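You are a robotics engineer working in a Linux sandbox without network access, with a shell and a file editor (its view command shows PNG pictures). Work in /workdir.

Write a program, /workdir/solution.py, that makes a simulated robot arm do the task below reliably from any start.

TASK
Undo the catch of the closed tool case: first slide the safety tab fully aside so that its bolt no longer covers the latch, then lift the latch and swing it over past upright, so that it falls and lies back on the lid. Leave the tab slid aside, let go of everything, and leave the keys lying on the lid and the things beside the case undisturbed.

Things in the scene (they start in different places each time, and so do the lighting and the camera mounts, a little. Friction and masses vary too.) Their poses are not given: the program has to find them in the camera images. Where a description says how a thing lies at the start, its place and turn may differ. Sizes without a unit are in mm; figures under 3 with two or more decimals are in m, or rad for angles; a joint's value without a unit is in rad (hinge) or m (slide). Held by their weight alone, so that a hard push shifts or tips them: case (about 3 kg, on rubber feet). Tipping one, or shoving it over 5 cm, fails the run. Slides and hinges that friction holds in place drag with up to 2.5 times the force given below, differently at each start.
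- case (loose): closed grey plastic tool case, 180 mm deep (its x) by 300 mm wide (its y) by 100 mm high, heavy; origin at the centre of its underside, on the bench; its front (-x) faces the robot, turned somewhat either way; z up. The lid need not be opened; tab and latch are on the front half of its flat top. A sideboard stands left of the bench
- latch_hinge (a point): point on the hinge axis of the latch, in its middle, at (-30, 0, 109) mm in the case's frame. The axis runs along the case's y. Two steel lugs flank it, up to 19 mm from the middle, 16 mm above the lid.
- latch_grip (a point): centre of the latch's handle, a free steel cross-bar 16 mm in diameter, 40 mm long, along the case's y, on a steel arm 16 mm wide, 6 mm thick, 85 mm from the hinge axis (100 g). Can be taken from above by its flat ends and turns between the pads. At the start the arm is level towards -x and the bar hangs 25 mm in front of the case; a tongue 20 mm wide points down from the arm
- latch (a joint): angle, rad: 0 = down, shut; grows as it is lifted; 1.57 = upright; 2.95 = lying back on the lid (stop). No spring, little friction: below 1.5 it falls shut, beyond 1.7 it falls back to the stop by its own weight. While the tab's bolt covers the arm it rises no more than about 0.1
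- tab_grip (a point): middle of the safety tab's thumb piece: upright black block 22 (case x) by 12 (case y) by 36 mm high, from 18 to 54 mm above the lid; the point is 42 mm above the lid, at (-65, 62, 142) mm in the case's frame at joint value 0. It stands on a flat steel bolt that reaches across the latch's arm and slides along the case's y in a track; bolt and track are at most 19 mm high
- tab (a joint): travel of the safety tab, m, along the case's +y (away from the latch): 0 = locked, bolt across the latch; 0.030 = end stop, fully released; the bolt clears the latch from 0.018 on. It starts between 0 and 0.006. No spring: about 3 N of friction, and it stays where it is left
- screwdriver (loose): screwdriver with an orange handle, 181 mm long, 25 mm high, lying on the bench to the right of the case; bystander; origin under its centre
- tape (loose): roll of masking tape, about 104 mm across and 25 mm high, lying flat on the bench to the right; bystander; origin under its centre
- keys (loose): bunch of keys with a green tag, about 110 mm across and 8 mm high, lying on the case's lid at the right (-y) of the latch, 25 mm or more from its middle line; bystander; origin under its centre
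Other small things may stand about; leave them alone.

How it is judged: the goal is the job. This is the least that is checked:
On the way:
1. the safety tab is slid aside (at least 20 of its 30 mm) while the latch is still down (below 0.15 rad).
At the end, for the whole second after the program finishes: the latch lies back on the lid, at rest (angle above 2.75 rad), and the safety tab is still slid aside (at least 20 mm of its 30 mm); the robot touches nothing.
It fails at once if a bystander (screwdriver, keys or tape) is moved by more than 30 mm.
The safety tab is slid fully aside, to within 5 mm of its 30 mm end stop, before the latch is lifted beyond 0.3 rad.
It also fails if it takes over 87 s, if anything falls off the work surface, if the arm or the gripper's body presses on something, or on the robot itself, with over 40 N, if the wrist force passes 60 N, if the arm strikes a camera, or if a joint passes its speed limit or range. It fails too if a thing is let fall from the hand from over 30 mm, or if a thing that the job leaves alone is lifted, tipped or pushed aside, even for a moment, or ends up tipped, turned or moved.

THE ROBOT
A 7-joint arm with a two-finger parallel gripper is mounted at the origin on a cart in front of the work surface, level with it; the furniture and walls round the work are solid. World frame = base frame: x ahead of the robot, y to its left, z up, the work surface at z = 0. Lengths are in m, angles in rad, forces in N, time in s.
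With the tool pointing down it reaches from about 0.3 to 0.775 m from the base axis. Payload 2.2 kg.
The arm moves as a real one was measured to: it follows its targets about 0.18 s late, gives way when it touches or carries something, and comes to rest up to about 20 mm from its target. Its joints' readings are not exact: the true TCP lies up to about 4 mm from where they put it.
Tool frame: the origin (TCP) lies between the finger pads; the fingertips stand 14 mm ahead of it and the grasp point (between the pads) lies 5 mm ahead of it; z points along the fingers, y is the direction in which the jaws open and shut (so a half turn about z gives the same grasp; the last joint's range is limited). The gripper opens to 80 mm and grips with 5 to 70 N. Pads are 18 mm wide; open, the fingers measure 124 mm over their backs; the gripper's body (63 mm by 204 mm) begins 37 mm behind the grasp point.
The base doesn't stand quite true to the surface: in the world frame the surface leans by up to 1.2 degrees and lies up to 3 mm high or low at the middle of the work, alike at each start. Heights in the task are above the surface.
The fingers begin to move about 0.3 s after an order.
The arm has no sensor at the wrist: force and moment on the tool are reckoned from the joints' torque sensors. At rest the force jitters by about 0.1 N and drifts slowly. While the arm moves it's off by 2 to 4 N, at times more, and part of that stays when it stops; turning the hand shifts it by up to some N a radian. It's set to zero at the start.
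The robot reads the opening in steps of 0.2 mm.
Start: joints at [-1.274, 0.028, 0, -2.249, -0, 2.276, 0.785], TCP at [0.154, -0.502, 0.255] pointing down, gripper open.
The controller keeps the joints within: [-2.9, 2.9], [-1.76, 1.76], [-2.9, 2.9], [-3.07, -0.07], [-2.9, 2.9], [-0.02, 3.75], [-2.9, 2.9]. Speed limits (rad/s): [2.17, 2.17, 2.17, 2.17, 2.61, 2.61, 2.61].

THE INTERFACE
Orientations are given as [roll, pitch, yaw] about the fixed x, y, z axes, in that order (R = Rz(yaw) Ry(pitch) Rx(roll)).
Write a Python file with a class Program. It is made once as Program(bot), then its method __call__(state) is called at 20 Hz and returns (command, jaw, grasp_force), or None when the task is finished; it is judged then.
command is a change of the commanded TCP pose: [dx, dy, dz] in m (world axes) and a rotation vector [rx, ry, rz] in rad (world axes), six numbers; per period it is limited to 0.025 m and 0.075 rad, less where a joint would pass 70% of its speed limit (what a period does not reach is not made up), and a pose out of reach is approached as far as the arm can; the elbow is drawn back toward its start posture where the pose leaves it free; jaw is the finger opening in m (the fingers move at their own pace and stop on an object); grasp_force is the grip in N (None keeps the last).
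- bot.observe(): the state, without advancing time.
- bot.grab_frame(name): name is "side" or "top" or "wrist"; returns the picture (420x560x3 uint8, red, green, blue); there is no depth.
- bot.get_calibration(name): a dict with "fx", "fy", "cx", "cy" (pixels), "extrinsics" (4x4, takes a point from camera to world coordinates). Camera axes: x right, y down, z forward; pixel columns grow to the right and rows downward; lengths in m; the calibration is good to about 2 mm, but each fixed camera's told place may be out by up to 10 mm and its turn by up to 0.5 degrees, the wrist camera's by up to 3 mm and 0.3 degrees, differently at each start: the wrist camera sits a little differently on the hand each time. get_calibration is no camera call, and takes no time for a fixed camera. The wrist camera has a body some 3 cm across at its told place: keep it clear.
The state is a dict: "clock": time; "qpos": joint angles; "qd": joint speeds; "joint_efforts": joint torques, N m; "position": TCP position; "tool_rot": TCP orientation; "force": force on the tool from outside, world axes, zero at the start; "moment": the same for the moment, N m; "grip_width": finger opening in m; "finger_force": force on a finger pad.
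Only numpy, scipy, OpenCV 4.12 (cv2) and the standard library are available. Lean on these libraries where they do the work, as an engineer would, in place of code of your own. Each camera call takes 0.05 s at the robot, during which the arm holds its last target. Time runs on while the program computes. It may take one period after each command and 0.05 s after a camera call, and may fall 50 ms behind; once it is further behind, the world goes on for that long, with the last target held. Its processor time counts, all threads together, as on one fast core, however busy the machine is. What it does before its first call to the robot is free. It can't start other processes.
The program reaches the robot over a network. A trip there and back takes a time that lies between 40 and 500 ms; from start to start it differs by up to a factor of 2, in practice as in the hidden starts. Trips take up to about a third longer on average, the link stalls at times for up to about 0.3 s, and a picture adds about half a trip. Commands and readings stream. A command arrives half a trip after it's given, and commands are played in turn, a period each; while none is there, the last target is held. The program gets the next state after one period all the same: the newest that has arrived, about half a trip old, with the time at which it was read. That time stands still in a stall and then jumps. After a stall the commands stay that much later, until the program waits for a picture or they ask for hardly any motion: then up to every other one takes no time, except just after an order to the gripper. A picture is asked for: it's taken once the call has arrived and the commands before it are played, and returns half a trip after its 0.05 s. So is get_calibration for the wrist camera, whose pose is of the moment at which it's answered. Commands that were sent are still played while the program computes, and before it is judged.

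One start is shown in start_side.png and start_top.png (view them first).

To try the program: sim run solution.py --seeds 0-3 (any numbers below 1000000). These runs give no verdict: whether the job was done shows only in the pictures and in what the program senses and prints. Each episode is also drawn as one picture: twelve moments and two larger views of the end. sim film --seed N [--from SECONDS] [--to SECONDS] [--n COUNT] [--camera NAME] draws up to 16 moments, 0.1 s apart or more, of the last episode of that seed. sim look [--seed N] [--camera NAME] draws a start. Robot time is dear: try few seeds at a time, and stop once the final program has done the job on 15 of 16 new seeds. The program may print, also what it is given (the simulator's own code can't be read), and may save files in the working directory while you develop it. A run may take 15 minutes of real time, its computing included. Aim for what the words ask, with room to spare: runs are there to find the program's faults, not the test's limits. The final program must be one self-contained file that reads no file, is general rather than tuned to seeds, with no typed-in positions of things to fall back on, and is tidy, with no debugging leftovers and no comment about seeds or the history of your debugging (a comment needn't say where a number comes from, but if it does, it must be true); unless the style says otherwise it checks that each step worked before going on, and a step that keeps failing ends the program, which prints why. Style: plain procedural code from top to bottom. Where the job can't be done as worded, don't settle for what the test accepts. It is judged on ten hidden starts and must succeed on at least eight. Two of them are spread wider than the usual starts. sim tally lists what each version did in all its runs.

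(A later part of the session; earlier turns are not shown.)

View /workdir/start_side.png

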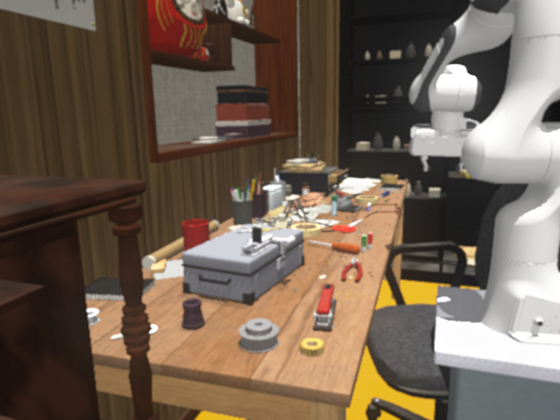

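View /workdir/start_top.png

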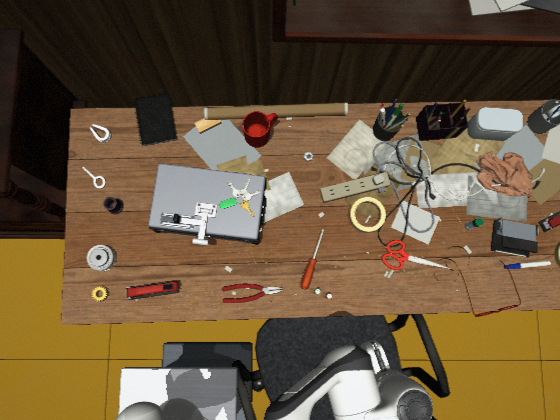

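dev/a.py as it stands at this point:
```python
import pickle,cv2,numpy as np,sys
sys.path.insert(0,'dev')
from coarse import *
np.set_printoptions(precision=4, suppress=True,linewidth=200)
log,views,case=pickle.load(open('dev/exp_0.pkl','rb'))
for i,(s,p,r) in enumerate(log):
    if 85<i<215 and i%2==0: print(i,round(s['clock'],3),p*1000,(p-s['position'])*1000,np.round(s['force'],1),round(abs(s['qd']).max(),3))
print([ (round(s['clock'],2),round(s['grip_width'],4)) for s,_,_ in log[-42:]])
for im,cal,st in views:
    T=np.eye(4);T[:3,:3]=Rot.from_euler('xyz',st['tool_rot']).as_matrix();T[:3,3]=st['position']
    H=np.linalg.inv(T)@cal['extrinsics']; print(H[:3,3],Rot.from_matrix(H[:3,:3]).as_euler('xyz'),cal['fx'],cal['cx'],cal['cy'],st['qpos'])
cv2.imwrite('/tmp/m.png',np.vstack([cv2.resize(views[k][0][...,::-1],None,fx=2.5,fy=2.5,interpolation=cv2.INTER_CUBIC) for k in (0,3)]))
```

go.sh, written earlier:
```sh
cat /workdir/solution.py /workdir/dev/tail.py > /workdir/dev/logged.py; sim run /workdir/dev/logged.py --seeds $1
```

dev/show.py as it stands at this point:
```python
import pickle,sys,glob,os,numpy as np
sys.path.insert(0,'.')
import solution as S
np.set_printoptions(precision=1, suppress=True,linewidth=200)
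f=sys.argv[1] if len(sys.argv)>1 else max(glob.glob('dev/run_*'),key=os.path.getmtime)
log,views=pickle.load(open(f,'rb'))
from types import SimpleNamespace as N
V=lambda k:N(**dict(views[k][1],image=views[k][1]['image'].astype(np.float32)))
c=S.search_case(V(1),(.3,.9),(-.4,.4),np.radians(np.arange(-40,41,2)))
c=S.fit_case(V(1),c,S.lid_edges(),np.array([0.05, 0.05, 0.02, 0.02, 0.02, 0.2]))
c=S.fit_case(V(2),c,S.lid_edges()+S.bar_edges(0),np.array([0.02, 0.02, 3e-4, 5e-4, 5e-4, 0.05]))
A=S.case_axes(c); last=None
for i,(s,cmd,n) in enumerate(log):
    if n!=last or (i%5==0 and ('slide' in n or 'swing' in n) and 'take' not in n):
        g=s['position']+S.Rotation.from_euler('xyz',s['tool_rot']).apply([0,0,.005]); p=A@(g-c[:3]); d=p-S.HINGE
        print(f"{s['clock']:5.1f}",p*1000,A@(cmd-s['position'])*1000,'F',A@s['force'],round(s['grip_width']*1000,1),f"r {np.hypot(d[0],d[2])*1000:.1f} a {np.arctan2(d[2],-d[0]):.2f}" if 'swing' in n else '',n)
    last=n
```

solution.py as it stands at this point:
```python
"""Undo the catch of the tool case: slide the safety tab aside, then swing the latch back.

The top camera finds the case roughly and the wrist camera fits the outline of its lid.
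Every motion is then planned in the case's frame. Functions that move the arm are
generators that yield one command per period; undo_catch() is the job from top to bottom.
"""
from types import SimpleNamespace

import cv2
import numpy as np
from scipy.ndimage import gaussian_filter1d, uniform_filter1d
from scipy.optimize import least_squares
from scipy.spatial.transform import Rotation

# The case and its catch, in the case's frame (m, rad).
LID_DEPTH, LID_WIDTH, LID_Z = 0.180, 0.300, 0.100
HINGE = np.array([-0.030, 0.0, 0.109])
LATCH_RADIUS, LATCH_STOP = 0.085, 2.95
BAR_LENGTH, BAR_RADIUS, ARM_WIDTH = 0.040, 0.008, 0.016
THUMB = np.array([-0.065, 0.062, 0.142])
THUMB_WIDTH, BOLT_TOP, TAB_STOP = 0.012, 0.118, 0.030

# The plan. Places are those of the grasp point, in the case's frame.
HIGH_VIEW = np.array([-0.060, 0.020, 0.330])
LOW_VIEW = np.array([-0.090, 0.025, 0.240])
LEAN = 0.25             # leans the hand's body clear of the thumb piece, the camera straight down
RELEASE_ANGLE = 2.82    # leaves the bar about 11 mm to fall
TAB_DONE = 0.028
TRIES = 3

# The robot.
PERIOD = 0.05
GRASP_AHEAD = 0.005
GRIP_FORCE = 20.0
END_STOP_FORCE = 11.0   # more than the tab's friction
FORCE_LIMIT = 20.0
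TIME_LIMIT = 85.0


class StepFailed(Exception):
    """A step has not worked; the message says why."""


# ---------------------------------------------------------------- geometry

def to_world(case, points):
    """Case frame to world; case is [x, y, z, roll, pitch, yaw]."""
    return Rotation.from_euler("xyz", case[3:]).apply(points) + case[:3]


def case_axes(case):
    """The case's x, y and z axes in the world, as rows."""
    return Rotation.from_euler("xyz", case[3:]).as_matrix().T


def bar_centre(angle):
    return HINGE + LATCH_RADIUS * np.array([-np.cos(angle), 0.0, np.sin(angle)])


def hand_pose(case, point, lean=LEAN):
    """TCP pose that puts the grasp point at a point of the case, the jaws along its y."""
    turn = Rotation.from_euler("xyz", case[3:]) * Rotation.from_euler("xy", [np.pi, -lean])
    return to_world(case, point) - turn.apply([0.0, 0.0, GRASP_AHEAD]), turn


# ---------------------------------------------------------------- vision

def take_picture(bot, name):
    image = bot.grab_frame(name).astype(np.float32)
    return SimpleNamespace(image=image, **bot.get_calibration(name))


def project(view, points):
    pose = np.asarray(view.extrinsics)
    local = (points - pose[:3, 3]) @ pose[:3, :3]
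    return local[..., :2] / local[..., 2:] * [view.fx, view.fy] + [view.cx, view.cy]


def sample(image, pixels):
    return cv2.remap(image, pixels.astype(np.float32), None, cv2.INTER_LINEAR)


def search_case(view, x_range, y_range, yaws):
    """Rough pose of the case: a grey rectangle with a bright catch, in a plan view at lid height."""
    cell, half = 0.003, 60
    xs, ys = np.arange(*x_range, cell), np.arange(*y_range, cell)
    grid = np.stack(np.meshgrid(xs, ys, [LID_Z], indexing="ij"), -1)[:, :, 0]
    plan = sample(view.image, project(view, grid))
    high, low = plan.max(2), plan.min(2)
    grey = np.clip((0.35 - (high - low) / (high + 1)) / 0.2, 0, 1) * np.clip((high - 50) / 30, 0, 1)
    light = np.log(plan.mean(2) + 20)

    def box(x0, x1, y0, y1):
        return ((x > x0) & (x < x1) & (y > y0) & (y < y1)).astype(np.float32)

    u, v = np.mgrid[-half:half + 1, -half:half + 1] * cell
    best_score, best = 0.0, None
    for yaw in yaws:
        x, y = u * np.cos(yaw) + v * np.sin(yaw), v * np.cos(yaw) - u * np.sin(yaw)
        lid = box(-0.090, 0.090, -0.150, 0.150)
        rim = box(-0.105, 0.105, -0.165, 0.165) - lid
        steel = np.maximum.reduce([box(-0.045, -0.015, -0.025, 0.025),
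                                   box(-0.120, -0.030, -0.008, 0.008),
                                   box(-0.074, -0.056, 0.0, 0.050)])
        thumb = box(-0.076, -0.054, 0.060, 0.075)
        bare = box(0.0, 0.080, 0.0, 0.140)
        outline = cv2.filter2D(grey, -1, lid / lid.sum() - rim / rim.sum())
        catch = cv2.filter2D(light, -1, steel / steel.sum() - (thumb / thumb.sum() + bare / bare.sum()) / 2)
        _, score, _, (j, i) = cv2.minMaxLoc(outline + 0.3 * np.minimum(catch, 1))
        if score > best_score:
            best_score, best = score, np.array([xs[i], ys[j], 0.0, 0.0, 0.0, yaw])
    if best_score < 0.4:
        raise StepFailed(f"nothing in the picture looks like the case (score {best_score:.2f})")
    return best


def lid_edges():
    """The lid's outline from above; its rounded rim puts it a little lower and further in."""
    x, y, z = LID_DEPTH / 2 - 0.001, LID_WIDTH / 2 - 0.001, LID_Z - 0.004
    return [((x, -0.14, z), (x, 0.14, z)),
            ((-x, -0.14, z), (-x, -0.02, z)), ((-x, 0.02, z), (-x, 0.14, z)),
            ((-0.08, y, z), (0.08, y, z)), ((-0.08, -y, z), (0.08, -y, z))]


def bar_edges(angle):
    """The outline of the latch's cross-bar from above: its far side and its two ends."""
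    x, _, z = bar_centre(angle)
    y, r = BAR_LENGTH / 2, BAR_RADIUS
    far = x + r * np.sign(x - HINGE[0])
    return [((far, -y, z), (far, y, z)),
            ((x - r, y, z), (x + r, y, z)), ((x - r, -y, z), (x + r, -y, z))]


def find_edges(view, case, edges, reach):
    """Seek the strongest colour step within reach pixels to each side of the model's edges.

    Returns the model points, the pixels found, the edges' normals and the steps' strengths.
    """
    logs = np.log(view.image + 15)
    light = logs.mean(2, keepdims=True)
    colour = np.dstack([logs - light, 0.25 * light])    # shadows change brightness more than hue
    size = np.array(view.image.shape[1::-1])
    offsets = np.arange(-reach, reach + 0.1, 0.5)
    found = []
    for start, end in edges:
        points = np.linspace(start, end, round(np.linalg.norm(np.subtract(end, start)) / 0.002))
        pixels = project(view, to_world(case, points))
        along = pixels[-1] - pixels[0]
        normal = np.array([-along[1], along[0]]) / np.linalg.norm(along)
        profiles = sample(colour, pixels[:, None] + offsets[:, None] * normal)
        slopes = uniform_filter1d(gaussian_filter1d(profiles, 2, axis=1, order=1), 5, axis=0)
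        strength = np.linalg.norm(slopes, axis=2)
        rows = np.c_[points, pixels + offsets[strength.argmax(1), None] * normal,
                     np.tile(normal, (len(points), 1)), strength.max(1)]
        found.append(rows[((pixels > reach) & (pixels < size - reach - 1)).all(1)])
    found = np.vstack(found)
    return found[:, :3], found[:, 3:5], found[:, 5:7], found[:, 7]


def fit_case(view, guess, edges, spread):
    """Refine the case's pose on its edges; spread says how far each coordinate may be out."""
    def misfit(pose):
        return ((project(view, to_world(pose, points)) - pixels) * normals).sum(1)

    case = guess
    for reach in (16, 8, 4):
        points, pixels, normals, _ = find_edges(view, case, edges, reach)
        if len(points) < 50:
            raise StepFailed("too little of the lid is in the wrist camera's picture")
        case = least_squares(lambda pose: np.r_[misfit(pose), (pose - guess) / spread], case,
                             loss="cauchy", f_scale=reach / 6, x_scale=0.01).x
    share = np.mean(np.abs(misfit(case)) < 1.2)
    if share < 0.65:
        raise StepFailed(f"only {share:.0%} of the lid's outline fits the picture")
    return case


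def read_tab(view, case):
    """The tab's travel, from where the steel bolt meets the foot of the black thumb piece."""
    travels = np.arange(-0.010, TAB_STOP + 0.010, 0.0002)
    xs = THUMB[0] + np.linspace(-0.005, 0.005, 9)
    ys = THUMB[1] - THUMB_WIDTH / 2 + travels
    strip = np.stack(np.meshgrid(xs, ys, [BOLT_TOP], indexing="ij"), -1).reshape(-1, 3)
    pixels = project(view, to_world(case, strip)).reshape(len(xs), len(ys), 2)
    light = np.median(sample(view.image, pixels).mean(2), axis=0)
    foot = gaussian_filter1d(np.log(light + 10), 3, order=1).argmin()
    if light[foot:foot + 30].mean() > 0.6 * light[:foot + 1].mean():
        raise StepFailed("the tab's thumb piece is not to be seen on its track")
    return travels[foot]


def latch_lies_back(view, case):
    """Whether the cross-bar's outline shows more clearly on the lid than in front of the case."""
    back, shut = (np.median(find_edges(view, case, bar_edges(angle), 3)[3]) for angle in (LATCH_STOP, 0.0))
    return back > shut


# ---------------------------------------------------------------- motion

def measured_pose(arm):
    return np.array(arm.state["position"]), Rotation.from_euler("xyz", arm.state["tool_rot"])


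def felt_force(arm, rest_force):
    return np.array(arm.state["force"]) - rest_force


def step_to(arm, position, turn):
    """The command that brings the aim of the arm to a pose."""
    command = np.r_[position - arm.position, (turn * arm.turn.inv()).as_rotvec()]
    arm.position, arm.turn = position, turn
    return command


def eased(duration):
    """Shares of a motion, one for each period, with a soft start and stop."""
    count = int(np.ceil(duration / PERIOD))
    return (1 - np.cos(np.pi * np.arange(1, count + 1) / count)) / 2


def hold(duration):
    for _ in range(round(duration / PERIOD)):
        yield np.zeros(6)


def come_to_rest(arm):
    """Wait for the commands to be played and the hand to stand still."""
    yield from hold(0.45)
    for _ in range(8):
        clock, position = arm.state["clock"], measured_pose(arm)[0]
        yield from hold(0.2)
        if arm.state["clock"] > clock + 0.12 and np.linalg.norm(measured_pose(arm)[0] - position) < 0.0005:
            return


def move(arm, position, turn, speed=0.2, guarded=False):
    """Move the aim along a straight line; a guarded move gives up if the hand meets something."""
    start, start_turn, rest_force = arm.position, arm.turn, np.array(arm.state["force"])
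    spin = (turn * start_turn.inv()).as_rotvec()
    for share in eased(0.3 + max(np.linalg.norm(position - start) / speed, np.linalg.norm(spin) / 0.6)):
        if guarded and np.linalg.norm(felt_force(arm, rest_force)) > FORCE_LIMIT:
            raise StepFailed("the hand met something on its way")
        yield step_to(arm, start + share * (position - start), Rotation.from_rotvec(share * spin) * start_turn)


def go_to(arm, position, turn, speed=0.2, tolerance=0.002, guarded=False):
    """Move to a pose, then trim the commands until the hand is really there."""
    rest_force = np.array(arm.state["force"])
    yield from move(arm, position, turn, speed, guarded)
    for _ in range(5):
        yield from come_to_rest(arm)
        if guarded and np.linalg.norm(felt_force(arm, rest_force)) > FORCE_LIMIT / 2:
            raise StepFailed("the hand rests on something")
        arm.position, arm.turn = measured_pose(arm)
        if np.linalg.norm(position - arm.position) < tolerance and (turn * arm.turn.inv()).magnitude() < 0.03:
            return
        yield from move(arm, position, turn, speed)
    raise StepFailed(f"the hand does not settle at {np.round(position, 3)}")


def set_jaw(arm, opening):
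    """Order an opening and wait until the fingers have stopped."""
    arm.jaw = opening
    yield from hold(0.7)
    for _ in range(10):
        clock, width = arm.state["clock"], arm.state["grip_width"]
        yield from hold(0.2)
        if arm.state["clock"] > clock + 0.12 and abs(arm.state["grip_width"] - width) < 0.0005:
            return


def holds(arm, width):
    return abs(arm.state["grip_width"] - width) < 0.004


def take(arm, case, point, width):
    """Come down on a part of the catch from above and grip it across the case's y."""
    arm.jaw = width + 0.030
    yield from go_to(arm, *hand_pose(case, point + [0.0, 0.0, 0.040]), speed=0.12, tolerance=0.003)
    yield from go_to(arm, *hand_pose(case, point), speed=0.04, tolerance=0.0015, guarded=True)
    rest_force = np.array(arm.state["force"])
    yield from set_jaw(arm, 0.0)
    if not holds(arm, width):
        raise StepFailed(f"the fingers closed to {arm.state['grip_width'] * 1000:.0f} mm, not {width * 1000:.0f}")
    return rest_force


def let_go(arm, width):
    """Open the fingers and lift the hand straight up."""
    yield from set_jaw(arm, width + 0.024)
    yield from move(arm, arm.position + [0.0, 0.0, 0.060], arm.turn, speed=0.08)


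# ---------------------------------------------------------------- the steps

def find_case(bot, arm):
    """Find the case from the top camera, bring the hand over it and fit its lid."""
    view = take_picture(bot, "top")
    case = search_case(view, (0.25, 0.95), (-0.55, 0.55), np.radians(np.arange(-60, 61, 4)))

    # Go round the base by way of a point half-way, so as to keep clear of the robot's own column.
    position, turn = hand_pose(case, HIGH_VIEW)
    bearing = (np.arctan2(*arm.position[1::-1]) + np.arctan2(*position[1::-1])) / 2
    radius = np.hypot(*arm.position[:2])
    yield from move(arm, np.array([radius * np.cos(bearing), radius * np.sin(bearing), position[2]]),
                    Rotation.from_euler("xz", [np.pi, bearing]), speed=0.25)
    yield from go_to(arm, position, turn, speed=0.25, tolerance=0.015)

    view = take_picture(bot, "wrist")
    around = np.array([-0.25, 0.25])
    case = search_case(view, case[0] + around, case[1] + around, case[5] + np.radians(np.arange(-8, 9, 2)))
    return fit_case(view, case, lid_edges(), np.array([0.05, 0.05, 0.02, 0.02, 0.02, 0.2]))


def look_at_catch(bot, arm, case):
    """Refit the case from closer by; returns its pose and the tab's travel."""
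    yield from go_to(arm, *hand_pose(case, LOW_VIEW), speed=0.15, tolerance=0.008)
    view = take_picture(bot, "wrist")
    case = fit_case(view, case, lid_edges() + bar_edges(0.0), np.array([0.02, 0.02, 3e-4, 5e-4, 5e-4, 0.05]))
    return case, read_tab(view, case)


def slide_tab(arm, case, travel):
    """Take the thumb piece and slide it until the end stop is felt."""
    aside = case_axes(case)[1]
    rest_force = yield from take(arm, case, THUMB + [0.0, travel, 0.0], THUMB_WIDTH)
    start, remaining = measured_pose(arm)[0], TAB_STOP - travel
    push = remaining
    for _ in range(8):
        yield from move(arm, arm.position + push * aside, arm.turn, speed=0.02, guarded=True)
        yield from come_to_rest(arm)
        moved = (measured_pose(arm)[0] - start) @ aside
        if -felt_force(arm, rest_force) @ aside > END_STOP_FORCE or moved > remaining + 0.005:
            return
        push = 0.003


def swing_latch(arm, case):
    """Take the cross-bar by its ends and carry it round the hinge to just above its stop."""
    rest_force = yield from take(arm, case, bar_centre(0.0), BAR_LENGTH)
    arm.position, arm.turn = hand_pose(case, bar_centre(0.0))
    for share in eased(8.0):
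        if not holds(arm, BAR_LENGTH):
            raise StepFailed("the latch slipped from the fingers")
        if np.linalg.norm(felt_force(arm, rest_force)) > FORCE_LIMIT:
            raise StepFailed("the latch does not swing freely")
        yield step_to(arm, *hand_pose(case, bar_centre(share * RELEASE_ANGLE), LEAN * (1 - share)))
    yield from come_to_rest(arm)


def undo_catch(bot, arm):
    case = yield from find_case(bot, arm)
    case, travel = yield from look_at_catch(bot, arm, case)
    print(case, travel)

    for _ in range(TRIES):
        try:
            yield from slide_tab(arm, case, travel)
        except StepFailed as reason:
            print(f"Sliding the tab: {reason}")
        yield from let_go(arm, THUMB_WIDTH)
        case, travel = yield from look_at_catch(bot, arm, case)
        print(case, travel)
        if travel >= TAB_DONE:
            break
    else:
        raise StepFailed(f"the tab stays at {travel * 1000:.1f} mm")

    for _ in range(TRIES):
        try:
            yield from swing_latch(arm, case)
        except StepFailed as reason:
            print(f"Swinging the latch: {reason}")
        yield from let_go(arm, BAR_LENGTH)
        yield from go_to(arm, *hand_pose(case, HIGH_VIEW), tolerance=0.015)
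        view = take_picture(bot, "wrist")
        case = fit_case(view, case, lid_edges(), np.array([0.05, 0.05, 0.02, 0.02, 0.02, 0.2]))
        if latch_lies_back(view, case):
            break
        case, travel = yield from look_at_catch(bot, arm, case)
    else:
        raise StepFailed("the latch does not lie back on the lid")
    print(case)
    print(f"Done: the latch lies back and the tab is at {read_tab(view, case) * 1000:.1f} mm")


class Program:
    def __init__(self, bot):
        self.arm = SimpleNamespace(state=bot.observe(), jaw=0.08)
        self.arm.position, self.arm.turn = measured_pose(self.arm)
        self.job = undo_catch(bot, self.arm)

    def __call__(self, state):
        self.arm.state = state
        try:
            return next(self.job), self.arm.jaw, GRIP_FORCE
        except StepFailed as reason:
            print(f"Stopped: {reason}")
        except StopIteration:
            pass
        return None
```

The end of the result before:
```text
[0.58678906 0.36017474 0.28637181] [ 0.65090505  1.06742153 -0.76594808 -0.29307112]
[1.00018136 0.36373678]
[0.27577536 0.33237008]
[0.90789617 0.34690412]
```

```bash
cd /workdir; python3 - <<'E'
s=open('solution.py').read()
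head=s[:s.index('def go_to(')]
def rep(a,b):
    global head
    assert head.count(a)==1,a
    head=head.replace(a,b)
rep('THUMB_WIDTH, BOLT_TOP, TAB_STOP = 0.012, 0.118, 0.030','THUMB_DEPTH, THUMB_WIDTH = 0.022, 0.012\nBOLT_TOP, TAB_STOP = 0.118, 0.030')
rep('BAR_LENGTH, BAR_RADIUS, ARM_WIDTH = 0.040, 0.008, 0.016','BAR_LENGTH, BAR_RADIUS = 0.040, 0.008')
rep(head[head.index('# The plan.'):head.index('class StepFailed')],'''# The plan. Places are those of the grasp point, in the case's frame.
HIGH_VIEW = np.array([-0.060, 0.020, 0.330])
LOW_VIEW = np.array([-0.090, 0.010, 0.240])
LEAN = 0.25             # tips the hand's body away from its camera's side, clear of what stands there
TAB_HEADING = np.pi / 2  # keeps the long side of the hand's body from pointing at the sideboard
TAB_SPEED = 0.012
TAB_DONE = 0.028
RELEASE_ANGLE = 2.85    # the bar is then 8 mm above its rest
JAW_ROOM = 0.030
TRIES = 3

# How far x, y, z, roll, pitch and yaw of the case may be out before a fit.
ALL_FREE = np.array([0.05, 0.05, 0.02, 0.02, 0.02, 0.2])
ON_BENCH = np.array([0.02, 0.02, 0.0003, 0.0005, 0.0005, 0.05])

# The robot (s, m, N).
PERIOD = 0.05
TIME_LIMIT = 85.0
GRASP_AHEAD = 0.005
TAB_GRIP, BAR_GRIP = 40.0, 20.0     # the tab is dragged by friction; the bar must turn in the pads
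CONTACT_FORCE = 10.0
FORCE_LIMIT = 16.0


''')
rep('''def hand_pose(case, point, lean=LEAN):
    """TCP pose that puts the grasp point at a point of the case, the jaws along its y."""
    turn = Rotation.from_euler("xyz", case[3:]) * Rotation.from_euler("xy", [np.pi, -lean])
''','''def hand_pose(case, point, lean=LEAN, heading=0.0):
    """TCP pose with the grasp point at a point of the case; at heading 0 the jaws lie along its y."""
    turn = Rotation.from_euler("xyz", case[3:]) * Rotation.from_euler("xyz", [np.pi, -lean, heading])
''')
rep('np.linalg.norm(spin) / 0.6','np.linalg.norm(spin) / 0.7')
rep('''if guarded and np.linalg.norm(felt_force(arm, rest_force)) > FORCE_LIMIT:''','''if guarded and np.linalg.norm(felt_force(arm, rest_force)) > CONTACT_FORCE:''')
rep('''def move(arm, position, turn, speed=0.2, guarded=False):''','''def move(arm, position, turn, speed, guarded=False):''')
tail='''def go_to(arm, position, turn, speed, tolerance, guarded=False):
    """Move to a pose, then trim the commands until the hand is really there."""
    rest_force = np.array(arm.state["force"])
    for trim in range(6):
        yield from move(arm, position, turn, speed, guarded)
        yield from come_to_rest(arm)
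        if guarded and np.linalg.norm(felt_force(arm, rest_force)) > CONTACT_FORCE:
            raise StepFailed("the hand rests on something")
        # Taking the measured pose for the aim makes the next move add the error to the commands.
        arm.position, arm.turn = measured_pose(arm)
        slack = 1 + trim / 4
        if (np.linalg.norm(position - arm.position) < slack * tolerance
                and (turn * arm.turn.inv()).magnitude() < slack * 0.03):
            return
    raise StepFailed(f"the hand does not settle at {np.round(position, 3)}")


def set_jaw(arm, opening):
    """Order an opening and wait until the fingers have stopped."""
    arm.jaw = opening
    yield from hold(0.7)
    for _ in range(10):
        clock, width = arm.state["clock"], arm.state["grip_width"]
        yield from hold(0.2)
        if arm.state["clock"] > clock + 0.12 and abs(arm.state["grip_width"] - width) < 0.0005:
            return


def holds(arm, width):
    return abs(arm.state["grip_width"] - width) < 0.004


def take(arm, case, point, width, grip, heading=0.0):
    """Come down on a part of the catch and grip it; returns the force reading of the free hand."""
    arm.jaw, arm.grip = width + JAW_ROOM, grip
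    yield from go_to(arm, *hand_pose(case, point + [0.0, 0.0, 0.040], heading=heading), 0.12, 0.003)
    yield from go_to(arm, *hand_pose(case, point, heading=heading), 0.04, 0.0015, guarded=True)
    rest_force = np.array(arm.state["force"])
    yield from set_jaw(arm, 0.0)
    if not holds(arm, width):
        raise StepFailed(f"the fingers closed to {arm.state['grip_width'] * 1000:.0f} mm, not {width * 1000:.0f}")
    return rest_force


def let_go(arm, width):
    """Take the load off the springy arm, open the fingers and lift the hand straight up."""
    yield from move(arm, measured_pose(arm)[0], arm.turn, 0.05)
    yield from set_jaw(arm, width + JAW_ROOM)
    yield from move(arm, arm.position + [0.0, 0.0, 0.060], arm.turn, 0.08)


# ---------------------------------------------------------------- the steps

def approach_case(bot, arm):
    """Find the case roughly from the top camera, bring the hand over it and find it again from there."""
    view = take_picture(bot, "top")
    case = search_case(view, (0.25, 0.95), (-0.55, 0.55), np.radians(np.arange(-60, 61, 4)))

    # Go round the base by way of a point half-way, to keep clear of the robot's own column.
    position, turn = hand_pose(case, HIGH_VIEW)
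    bearing = (np.arctan2(*arm.position[1::-1]) + np.arctan2(*position[1::-1])) / 2
    radius = np.hypot(*arm.position[:2])
    half_way = np.array([radius * np.cos(bearing), radius * np.sin(bearing), position[2]])
    yield from move(arm, half_way, Rotation.from_euler("xz", [np.pi, bearing]), 0.25)
    yield from go_to(arm, position, turn, 0.25, 0.015)

    view = take_picture(bot, "wrist")
    around = np.array([-0.25, 0.25])
    return search_case(view, case[0] + around, case[1] + around, case[5] + np.radians(np.arange(-8, 9, 2)))


def look(bot, arm, case, place, edges, spread):
    """Fit the case as seen from a place; returns its pose, the tab's travel and the picture."""
    for attempt in range(TRIES):
        shifted = place + attempt * np.array([-0.012, 0.0, 0.012])
        yield from go_to(arm, *hand_pose(case, shifted), 0.15, 0.015)
        view = take_picture(bot, "wrist")
        try:
            fitted = fit_case(view, case, edges, spread)
            return fitted, read_tab(view, fitted), view
        except StepFailed as reason:
            print(f"Looking at the case: {reason}")
    raise StepFailed("the wrist camera cannot make out the case")


def slide_tab(arm, case, travel):
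    """Take the thumb piece by its narrow faces and slide it until the end stop is felt."""
    aside = case_axes(case)[1]
    rest_force = yield from take(arm, case, THUMB + [0.0, travel, 0.0], THUMB_DEPTH, TAB_GRIP, TAB_HEADING)
    end_stop = measured_pose(arm)[0] + (TAB_STOP - travel) * aside
    for _ in range(round(8.0 / PERIOD)):
        to_go = (end_stop - measured_pose(arm)[0]) @ aside
        resistance = -felt_force(arm, rest_force) @ aside
        if to_go < -0.006 or (to_go < 0.001 and resistance > CONTACT_FORCE) or resistance > FORCE_LIMIT:
            break
        yield step_to(arm, arm.position + TAB_SPEED * PERIOD * aside, arm.turn)
    yield from come_to_rest(arm)


def latch_angle(arm, case):
    """The angle of the latch that the hand holds."""
    position, turn = measured_pose(arm)
    x, _, z = case_axes(case) @ (position + turn.apply([0.0, 0.0, GRASP_AHEAD]) - to_world(case, HINGE))
    return np.pi / 2 + np.arctan2(x, z)


def carry_latch(arm, case, start, end, rest_force=None):
    """Carry the bar round the hinge; given the free hand's force reading, give up if it slips or jams."""
    for share in eased(0.5 + abs(end - start) / 0.38):
        if rest_force is not None:
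            if not holds(arm, BAR_LENGTH):
                raise StepFailed("the latch slipped from the fingers")
            if np.linalg.norm(felt_force(arm, rest_force)) > FORCE_LIMIT:
                raise StepFailed("the latch does not swing freely")
        angle = start + share * (end - start)
        # The hand comes upright on the way, to leave room for the tongue that ends up pointing at it.
        yield step_to(arm, *hand_pose(case, bar_centre(angle), LEAN * (1 - angle / LATCH_STOP)))
    yield from come_to_rest(arm)


def swing_latch(arm, case):
    """Take the cross-bar by its ends and carry it over to just above its stop."""
    rest_force = yield from take(arm, case, bar_centre(0.0), BAR_LENGTH, BAR_GRIP)
    arm.position, arm.turn = hand_pose(case, bar_centre(0.0))
    try:
        yield from carry_latch(arm, case, 0.0, RELEASE_ANGLE, rest_force)
    except StepFailed:
        if holds(arm, BAR_LENGTH):
            # Set it down on the nearer side, so that it does not drop.
            angle = latch_angle(arm, case)
            yield from move(arm, measured_pose(arm)[0], arm.turn, 0.05)
            yield from carry_latch(arm, case, angle, RELEASE_ANGLE if angle > np.pi / 2 else 0.0)
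        raise
    shortfall = RELEASE_ANGLE - latch_angle(arm, case)
    if shortfall > 0.05:
        yield from carry_latch(arm, case, RELEASE_ANGLE, RELEASE_ANGLE + min(shortfall, 0.2))


def undo_catch(bot, arm):
    lid, lid_and_bar = lid_edges(), lid_edges() + bar_edges(0.0)

    case = yield from approach_case(bot, arm)
    case, _, _ = yield from look(bot, arm, case, HIGH_VIEW, lid, ALL_FREE)
    case, travel, _ = yield from look(bot, arm, case, LOW_VIEW, lid_and_bar, ON_BENCH)

    for _ in range(TRIES):
        try:
            yield from slide_tab(arm, case, travel)
        except StepFailed as reason:
            print(f"Sliding the tab: {reason}")
        yield from let_go(arm, THUMB_DEPTH)
        case, travel, _ = yield from look(bot, arm, case, LOW_VIEW, lid_and_bar, ON_BENCH)
        print(f"The tab is at {travel * 1000:.1f} mm")
        if travel >= TAB_DONE:
            break
    else:
        raise StepFailed("the tab does not reach its end stop")

    for _ in range(TRIES):
        try:
            yield from swing_latch(arm, case)
        except StepFailed as reason:
            print(f"Swinging the latch: {reason}")
        yield from let_go(arm, BAR_LENGTH)
        case, travel, view = yield from look(bot, arm, case, HIGH_VIEW, lid, ALL_FREE)
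        if latch_lies_back(view, case):
            break
        case, travel, _ = yield from look(bot, arm, case, LOW_VIEW, lid_and_bar, ON_BENCH)
    else:
        raise StepFailed("the latch does not lie back on the lid")

    if travel < TAB_STOP - 0.005:
        raise StepFailed(f"the latch lies back, but the tab has gone back to {travel * 1000:.1f} mm")
    print(f"Done: the latch lies back on the lid and the tab is at {travel * 1000:.1f} mm")


class Program:
    def __init__(self, bot):
        self.arm = SimpleNamespace(state=bot.observe(), jaw=0.08, grip=None)
        self.arm.position, self.arm.turn = measured_pose(self.arm)
        self.job = undo_catch(bot, self.arm)

    def __call__(self, state):
        self.arm.state = state
        try:
            if state["clock"] > TIME_LIMIT:
                raise StepFailed("the time is up")
            return next(self.job), self.arm.jaw, self.arm.grip
        except StepFailed as reason:
            print(f"Stopped: {reason}")
        except StopIteration:
            pass
        return None
'''
open('solution.py','w').write(head+tail)
E
sed -i "s/S.search_case(V(1)/S.search_case(V(2)/; s/c=S.fit_case(V(2),c,S.lid_edges()+/c=S.fit_case(V(3),c,S.lid_edges()+/; s/S.fit_case(V(1)/S.fit_case(V(2)/" dev/show.py
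bash dev/go.sh 12; python3 dev/show.py
```

```text
seed 12: ran (56.19 s, 1.61 s of it while the program computed)
  peaks (forces smoothed over 0.04 s; joint_speed as a share of its limit): {'wrist_N': 14.43, 'joint_speed': 0.49}
  printed:
    The tab is at 31.0 mm
    Done: the latch lies back on the lid and the tab is at 31.0 mm
    /workdir/dev/run_0.35323_1799218558.pkl
seed 12 drawn, picture: /workdir/pics/film_4_12.png
1 run
  0.0 [-338.3 -738.2  235.8] [0.4 0.5 0.1] F [0. 0. 0.] 80.6  approach_case/move
  3.1 [-109.9 -446.6  313.4] [27.7 26.1  9.7] F [-0.2 -2.4 -0.3] 79.9  approach_case/go_to/move
  5.2 [-76.4 -25.8 329.6] [14.2 51.2  2.7] F [-1.5 -1.4  0.3] 79.9  approach_case/go_to/come_to_rest/hold
  6.0 [-68.   20.9 328.3] [6.3 4.4 4.2] F [-1.6 -1.2 -0.4] 79.9  look/go_to/move
  7.0 [-65.6  19.4 329.4] [13.4  1.2  6.7] F [-0.   0.2 -0.1] 79.9  look/go_to/come_to_rest/hold
  7.8 [-57.8  16.3 332. ] [5.4 4.2 3.5] F [-1.1 -1.4  0.7] 79.9  look/go_to/move
  9.2 [-75.2  14.5 261.9] [ -7.2  -1.  -17.8] F [ 0.4 -2.   3. ] 79.9  look/go_to/come_to_rest/hold
  9.9 [-82.6  12.4 241.1] [0.2 1.2 2.9] F [ 0.1 -2.7  2.3] 79.9  slide_tab/take/go_to/move
 12.8 [-69.9  59.2 183.8] [5.4 6.8 1.3] F [-1.   0.9  0.4] 52.0  slide_tab/take/go_to/come_to_rest/hold
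 13.5 [-68.4  61.9 182. ] [4.  4.2 3.1] F [-1.6  1.9  0.2] 52.0  slide_tab/take/go_to/move
 13.8 [-68.3  61.8 181.8] [7.3 7.  3.3] F [-1.7  2.1  0.7] 52.0  slide_tab/take/go_to/come_to_rest/hold
 14.7 [-64.9  64.7 182. ] [3.8 4.1 3. ] F [-1.2  1.6  1.4] 52.0  slide_tab/take/go_to/move
 16.0 [-67.4  63.7 149.8] [ 6.2  5.2 -4.6] F [-1.7  1.4  1.1] 52.0  slide_tab/take/go_to/come_to_rest/hold
 16.6 [-67.3  63.8 143.3] [6.2 5.1 1.9] F [-0.8  0.9  1.8] 52.0  slide_tab/take/go_to/move
 17.0 [-66.5  64.1 143.5] [7.6 5.7 0.4] F [-1.1  0.8  1.3] 52.0  slide_tab/take/go_to/come_to_rest/hold
 17.7 [-63.2  65.9 142.9] [4.3 3.9 1. ] F [-1.5 -0.2 -0.3] 52.0  slide_tab/take/go_to/move
 18.1 [-63.2  66.  142.8] [2.6 2.8 0.3] F [-1.6 -0.1 -0.3] 52.0  slide_tab/take/go_to/come_to_rest/hold
 18.7 [-63.1  66.  142.7] [2.6 2.8 0.5] F [-1.5 -0.1 -0.1] 52.0  slide_tab/take/set_jaw/hold
 19.8 [-67.3  67.1 142.4] [6.7 2.2 0.8] F [-2.7  0.   0.7] 21.8  slide_tab
 20.0 [-67.3  67.1 142.4] [6.7 4.  0.8] F [-2.8 -0.   0.6] 21.8  slide_tab
 20.2 [-67.3  67.1 142.4] [6.7 7.  0.8] F [-2.4 -0.7  0.6] 21.8  slide_tab
 20.5 [-67.4  67.2 142.3] [6.8 9.9 0.8] F [-2.  -1.7  1.7] 21.8  slide_tab
 20.7 [-67.4  67.3 142.2] [ 6.9 12.8  0.9] F [-2.2 -2.8  2.4] 21.8  slide_tab
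 21.0 [-67.5  67.5 142.2] [ 6.9 15.6  0.9] F [-2.  -3.8  1.9] 21.8  slide_tab
 21.2 [-67.6  68.2 142.3] [ 7.  17.9  0.8] F [-1.  -4.3  0.3] 21.8  slide_tab
 21.5 [-67.7  70.3 142.3] [ 7.1 18.8  0.8] F [-1.5 -4.5  0.9] 21.8  slide_tab
 21.7 [-67.8  73.  142.3] [ 7.3 19.1  0.8] F [-1.7 -5.3  1.6] 21.8  slide_tab
 22.0 [-67.9  75.6 142.3] [ 7.4 19.5  0.8] F [-1.8 -4.7  1.3] 21.8  slide_tab
 22.2 [-68.   78.9 142.3] [ 7.5 19.2  0.8] F [-2.  -4.6  1.5] 21.8  slide_tab
 22.5 [-68.1  82.1 142.4] [ 7.5 19.   0.8] F [-1.8 -4.4  1.1] 21.8  slide_tab
 22.7 [-68.2  85.3 142.4] [ 7.6 18.9  0.7] F [-1.7 -5.4  1. ] 21.8  slide_tab
 23.0 [-68.3  88.4 142.4] [ 7.7 18.7  0.7] F [-2.2 -5.6  1.3] 21.8  slide_tab
 23.2 [-68.4  91.5 142.4] [ 7.8 18.6  0.7] F [-2.7 -5.9  1.1] 21.8  slide_tab
 23.5 [-68.4  94.3 142.3] [ 7.8 18.8  0.8] F [-3.7 -8.3  2.8] 21.8  slide_tab
 23.7 [-68.3  94.4 142.3] [ 7.8 21.8  0.8] F [-3.7 -9.2  2.9] 21.8  slide_tab
 23.9 [-68.3  94.5 142.3] [ 7.8 23.5  0.8] F [ -3.6 -10.2   2.8] 21.8  slide_tab/come_to_rest/hold
 24.0 [-68.3  94.5 142.3] [ 7.8 23.5  0.8] F [ -3.5 -10.3   2.6] 21.8  slide_tab/come_to_rest/hold
 24.2 [-68.3  94.5 142.3] [ 7.8 23.4  0.8] F [ -3.7 -10.9   2.5] 21.8  slide_tab/come_to_rest/hold
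 24.5 [-68.3  94.5 142.3] [ 7.8 23.4  0.8] F [ -3.7 -11.    2.7] 21.8  slide_tab/come_to_rest/hold
 24.6 [-68.3  94.5 142.3] [ 7.7 23.2  0.8] F [ -3.6 -11.    2.5] 21.8  let_go/move
 25.3 [-68.2  94.3 142.2] [2.5 3.  0.5] F [-4.8 -7.   4.2] 21.8  let_go/set_jaw/hold
 26.4 [-67.6  94.4 142. ] [1.9 2.9 1.1] F [ 0.  -0.1 -1. ] 52.0  let_go/move
 27.5 [-65.   96.8 182.9] [-0.5 -0.7 19.9] F [ 1.9  1.5 -1.7] 52.0  look/go_to/move
 30.0 [-78.1  25.2 229. ] [ -9.  -12.3  11.6] F [ 0.5  0.2 -0.9] 52.0  look/go_to/come_to_rest/hold
 30.7 [-81.2  16.8 233.3] [-6.3 -4.3  7.5] F [-1.3  0.5 -1.9] 52.0  look/go_to/move
 31.1 [-81.2  16.7 233.2] [-14.5 -10.7  14.1] F [-1.3  0.6 -1.8] 52.0  look/go_to/come_to_rest/hold
 32.1 [-90.3   9.7 240.5] [-5.6 -3.8  6.4] F [-1.1 -0.9 -0.7] 52.0 r 144.6 a 1.14 swing_latch/take/go_to/move
 33.9 [-117.8   -2.5  170.1] [ -2.7  -1.4 -14. ] F [ 0.  -0.9  1.4] 69.9 r 107.0 a 0.61 swing_latch/take/go_to/come_to_rest/hold
 34.6 [-122.2   -3.   154. ] [ 1.9 -0.7  1.9] F [-0.5 -1.   1.4] 69.9 r 102.5 a 0.45 swing_latch/take/go_to/move
 35.0 [-121.    -2.5  154.6] [ 7.5  1.6 -3.3] F [-1.1 -1.5  1. ] 69.9 r 101.8 a 0.46 swing_latch/take/go_to/come_to_rest/hold
 35.6 [-118.1   -1.8  150.3] [4.7 1.  0.9] F [-0.8 -1.9  0.6] 69.9 r 97.3 a 0.44 swing_latch/take/go_to/move
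 37.0 [-117.3   -4.5  123.2] [  6.9   5.5 -13. ] F [ 0.4 -1.5  1.3] 69.9 r 88.5 a 0.16 swing_latch/take/go_to/come_to_rest/hold
 37.9 [-116.7   -4.2  109.5] [6.3 5.3 0.7] F [-0.  -2.5  1.9] 69.9 r 86.7 a 0.01 swing_latch/take/go_to/move
 38.3 [-116.5   -4.2  109.7] [7.6 9.5 0.2] F [-0.2 -2.3  1.5] 69.9 r 86.5 a 0.01 swing_latch/take/go_to/come_to_rest/hold
 39.1 [-114.8   -0.6  109.6] [5.9 5.8 0.3] F [-0.6 -3.   1.3] 69.9 r 84.8 a 0.01 swing_latch/take/set_jaw/hold
 40.5 [-114.6    0.7  109.6] [5.8 4.5 0.3] F [-3.2 -3.7  3.1] 39.7 r 84.6 a 0.01 swing_latch/carry_latch
 40.7 [-114.6    0.7  109.7] [5.8 4.5 1.1] F [-3.2 -3.8  2.2] 39.7 r 84.6 a 0.01 swing_latch/carry_latch
 40.9 [-114.6    0.7  109.7] [5.8 4.5 3.1] F [-3.3 -3.7  2.1] 39.7 r 84.6 a 0.01 swing_latch/carry_latch
 41.2 [-114.6    0.7  109.7] [6.  4.5 6.1] F [-3.  -3.7  1.6] 39.7 r 84.6 a 0.01 swing_latch/carry_latch
 41.5 [-114.6    0.8  109.7] [ 6.4  4.4 10.3] F [-2.8 -3.6  1.5] 39.7 r 84.6 a 0.01 swing_latch/carry_latch
 41.7 [-114.6    0.8  109.7] [ 7.2  4.4 15.6] F [-2.9 -3.6  1.3] 39.7 r 84.6 a 0.01 swing_latch/carry_latch
 42.0 [-114.5    0.8  109.8] [ 8.5  4.5 21.7] F [-4.3 -3.4  0.9] 39.7 r 84.5 a 0.01 swing_latch/carry_latch
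 42.2 [-114.3    0.8  111.5] [10.5  4.4 26.9] F [-5.2 -3.2 -1.5] 39.7 r 84.4 a 0.03 swing_latch/carry_latch
 42.5 [-114.     0.7  114.5] [13.2  4.5 31.5] F [-5.5 -3.2 -2.1] 39.7 r 84.1 a 0.06 swing_latch/carry_latch
 42.7 [-113.     0.6  120.1] [16.5  4.6 33.7] F [-5.6 -3.9 -2.4] 39.7 r 83.8 a 0.13 swing_latch/carry_latch
 43.0 [-110.9    0.5  128.7] [19.9  4.7 33.1] F [-6.2 -3.9 -3.8] 39.7 r 83.2 a 0.24 swing_latch/carry_latch
 43.2 [-108.     0.4  136.7] [23.8  4.7 32.9] F [-6.9 -3.7 -3.8] 39.7 r 82.8 a 0.34 swing_latch/carry_latch
 43.5 [-103.2    0.4  146.3] [27.1  4.8 30.5] F [-6.8 -4.4 -3.1] 39.7 r 82.2 a 0.47 swing_latch/carry_latch
 43.7 [-96.9   0.3 155.8] [30.1  4.8 27.3] F [-6.5 -3.7 -0.7] 39.7 r 81.6 a 0.61 swing_latch/carry_latch
 43.9 [-89.1   0.3 164.7] [32.7  4.8 23.6] F [-7.3 -3.6 -0.7] 39.7 r 81.2 a 0.76 swing_latch/carry_latch
 44.2 [-77.7   0.4 174.9] [32.4  4.8 17.2] F [-2.7  0.1 -4.7] 39.7 r 81.3 a 0.94 swing_latch/carry_latch
 44.5 [-68.    0.5 181. ] [34.5  4.7 13.2] F [-3.8 -2.6 -3.7] 39.7 r 81.4 a 1.08 swing_latch/carry_latch
 44.7 [-57.4   0.6 185.9] [35.7  4.6  8.9] F [-3.8 -0.7 -2.5] 39.7 r 81.7 a 1.23 swing_latch/carry_latch
 44.9 [-46.2   0.7 189.4] [36.2  4.5  4.3] F [-3.7 -0.4 -2.9] 39.7 r 82.0 a 1.37 swing_latch/carry_latch
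 45.2 [-33.8   0.9 191.4] [34.9  4.3 -0.3] F [-3.7 -0.8 -0.7] 39.7 r 82.5 a 1.52 swing_latch/carry_latch
 45.5 [-21.6   1.  191.7] [33.1  4.1 -4.5] F [-4.1 -1.1  0.6] 39.7 r 83.1 a 1.67 swing_latch/carry_latch
 45.7 [ -9.7   1.2 190.3] [30.6  3.9 -8.1] F [-4.3 -1.1  0.7] 39.7 r 83.8 a 1.82 swing_latch/carry_latch
 46.0 [  1.7   1.5 187.4] [ 27.5   3.7 -11. ] F [-4.1 -1.8  2.4] 39.7 r 84.6 a 1.95 swing_latch/carry_latch
 46.2 [ 12.1   1.7 183.3] [ 24.1   3.5 -13.1] F [-3.1 -2.6  2.3] 39.7 r 85.4 a 2.09 swing_latch/carry_latch
 46.4 [ 21.2   1.8 178.3] [ 20.8   3.3 -14.6] F [-2.8 -1.1  3.7] 39.7 r 86.2 a 2.21 swing_latch/carry_latch
 46.7 [ 29.7   2.  172.3] [ 17.    3.1 -14.8] F [-2.5 -1.2  3.9] 39.7 r 87.0 a 2.33 swing_latch/carry_latch
 47.0 [ 36.7   2.2 166.2] [ 13.7   3.  -14.5] F [-2.3 -0.2  3.7] 39.7 r 87.8 a 2.43 swing_latch/carry_latch
 47.1 [ 40.1   2.3 162.6] [ 13.    2.9 -16.2] F [-1.9  0.   2.6] 39.7 r 88.2 a 2.49 swing_latch/carry_latch
 47.5 [ 46.9   2.5 154.1] [  8.1   2.7 -12.1] F [-1.9  0.1  3.9] 39.7 r 89.2 a 2.61 swing_latch/carry_latch
 47.7 [ 50.5   2.5 148.7] [  5.9   2.6 -10.3] F [-0.7 -0.5  3.7] 39.7 r 89.7 a 2.68 swing_latch/carry_latch
 47.9 [ 53.    2.6 144.3] [ 4.3  2.5 -8.4] F [-0.8 -0.7  4.1] 39.7 r 90.2 a 2.74 swing_latch/carry_latch
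 48.2 [ 54.7   2.7 140.8] [ 3.   2.5 -6.4] F [-0.4 -0.5  3.6] 39.7 r 90.5 a 2.78 swing_latch/carry_latch
 48.5 [ 56.2   2.7 137.5] [ 1.6  2.4 -3.4] F [-0.2  0.1  3.9] 39.7 r 90.8 a 2.82 swing_latch/carry_latch/come_to_rest/hold
 48.7 [ 56.9   2.7 135.9] [ 0.9  2.4 -1.8] F [-0.1  0.2  4.6] 39.7 r 91.0 a 2.84 swing_latch/carry_latch/come_to_rest/hold
 48.9 [ 57.1   2.7 135.4] [ 0.6  2.4 -1.3] F [-0.2  0.   4.7] 39.7 r 91.0 a 2.85 swing_latch/carry_latch/come_to_rest/hold
 49.1 [ 57.1   2.7 135.3] [ 0.8  2.5 -1.2] F [-0.2  0.1  4.7] 39.7  let_go/move
 49.4 [ 57.2   2.8 135.4] [6.2 5.2 0.7] F [-0.6  0.   4.6] 39.7  let_go/set_jaw/hold
 50.9 [ 58.9   4.5 133.2] [4.4 3.4 3.1] F [-2.7 -0.5  1.9] 69.9  let_go/move
 51.9 [ 64.7   6.1 176.4] [-1.5  0.7 20. ] F [-1.  -0.9  0.8] 69.9  look/go_to/move
 53.4 [-34.6  28.  315.1] [-19.1  -2.7  15.7] F [-0.3 -1.3 -0.8] 69.9  look/go_to/come_to_rest/hold
 54.3 [-49.7  26.  325.7] [-4.  -0.8  5.1] F [ 0.4 -0.1  0.4] 69.9
```

View /workdir/pics/film_4_12.png

```bash
cd /workdir; sim film --seed 12 --from 10 --to 30 --n 6 --camera top; sim film --seed 12 --from 19 --to 50.5 --n 16 --camera wrist; python3 - <<'E'
import pickle,glob,os,numpy as np
from scipy.spatial.transform import Rotation as R
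log,v=pickle.load(open(max(glob.glob('dev/run_*'),key=os.path.getmtime),'rb'))
best=[]
for s,c,n in log:
    P=R.from_euler('xyz',s['tool_rot']).apply([[x,y,z] for x in(-.0315,.0315) for y in(-.102,.102) for z in(-.032,-.1)]+[[.086,.04,-.07],[.086,.01,-.07]])+s['position']
    P=P[P[:,2]<.3]
    if len(P): best.append((P[:,1].max(),s['clock'],P[P[:,1].argmax()]))
print(max(best,key=lambda b:b[0]))
for s,c,n in log:
    if 23<s['clock']<32 or 9<s['clock']<13: pass
F=np.array([s['force'] for s,_,_ in log]);t=[s['clock'] for s,_,_ in log]; i=np.argsort(-np.linalg.norm(F,axis=1))[:5]; print([(round(t[k],1),F[k].round(1)) for k in i])
E
```

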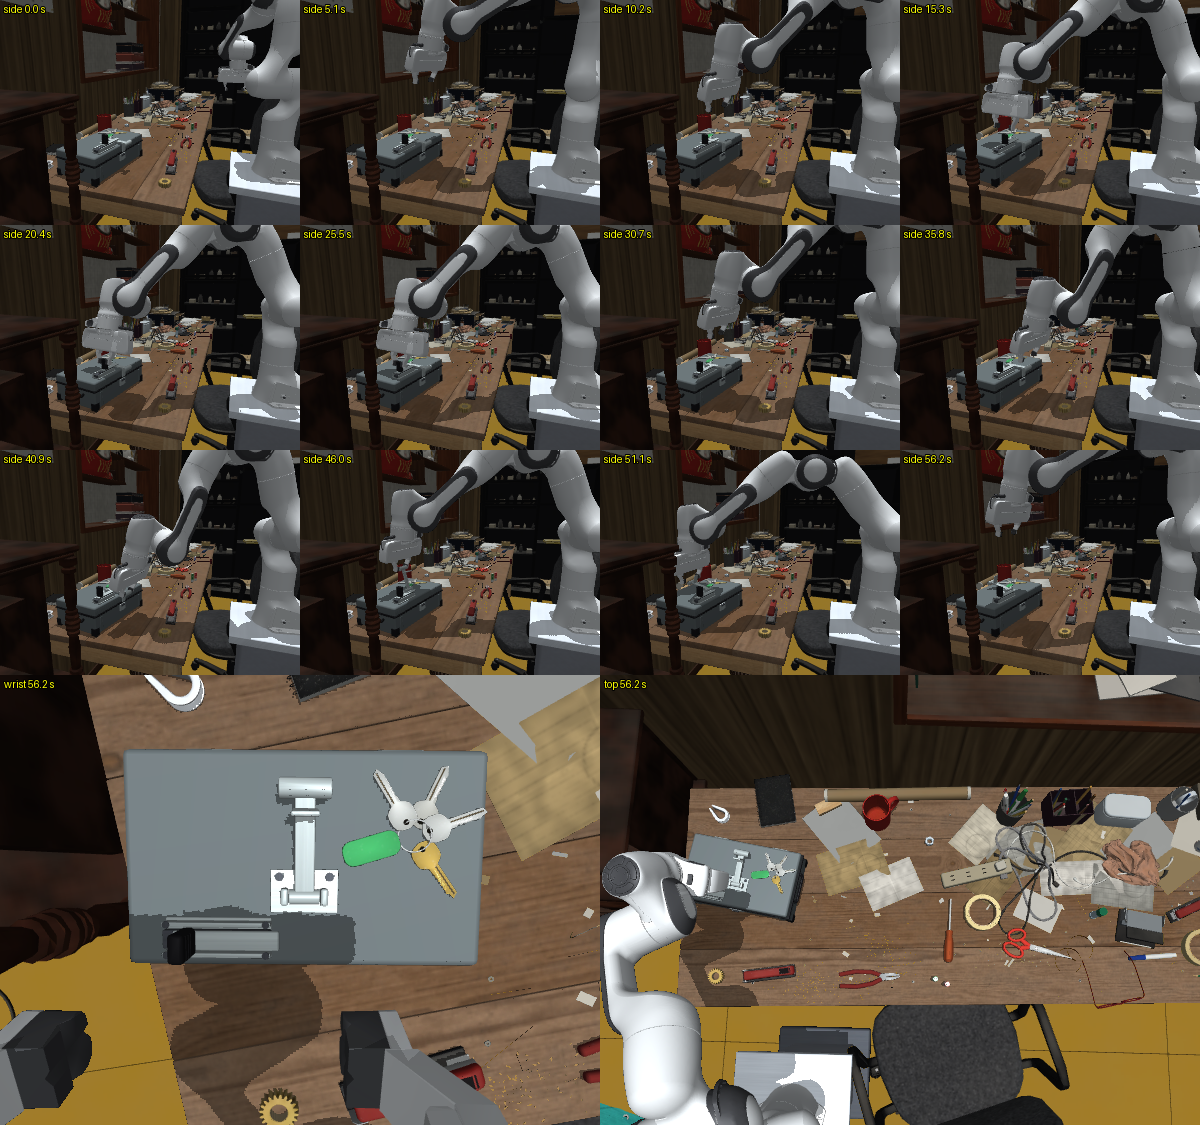

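```text
picture: /workdir/pics/part_3_12.png
picture: /workdir/pics/part_4_12.png
(np.float64(0.32644637241159313), 27.575, array([0.60277276, 0.32644637, 0.28037102]))
[(19.4, array([-13.2,  -2.1,   8.7])), (19.5, array([-12.4,  -1.9,   8.7])), (24.4, array([ -5.7, -10.1,   2.8])), (24.5, array([ -5.7, -10. ,   2.9])), (24.5, array([ -5.7, -10. ,   2.8]))]
```

View /workdir/pics/part_4_12.png

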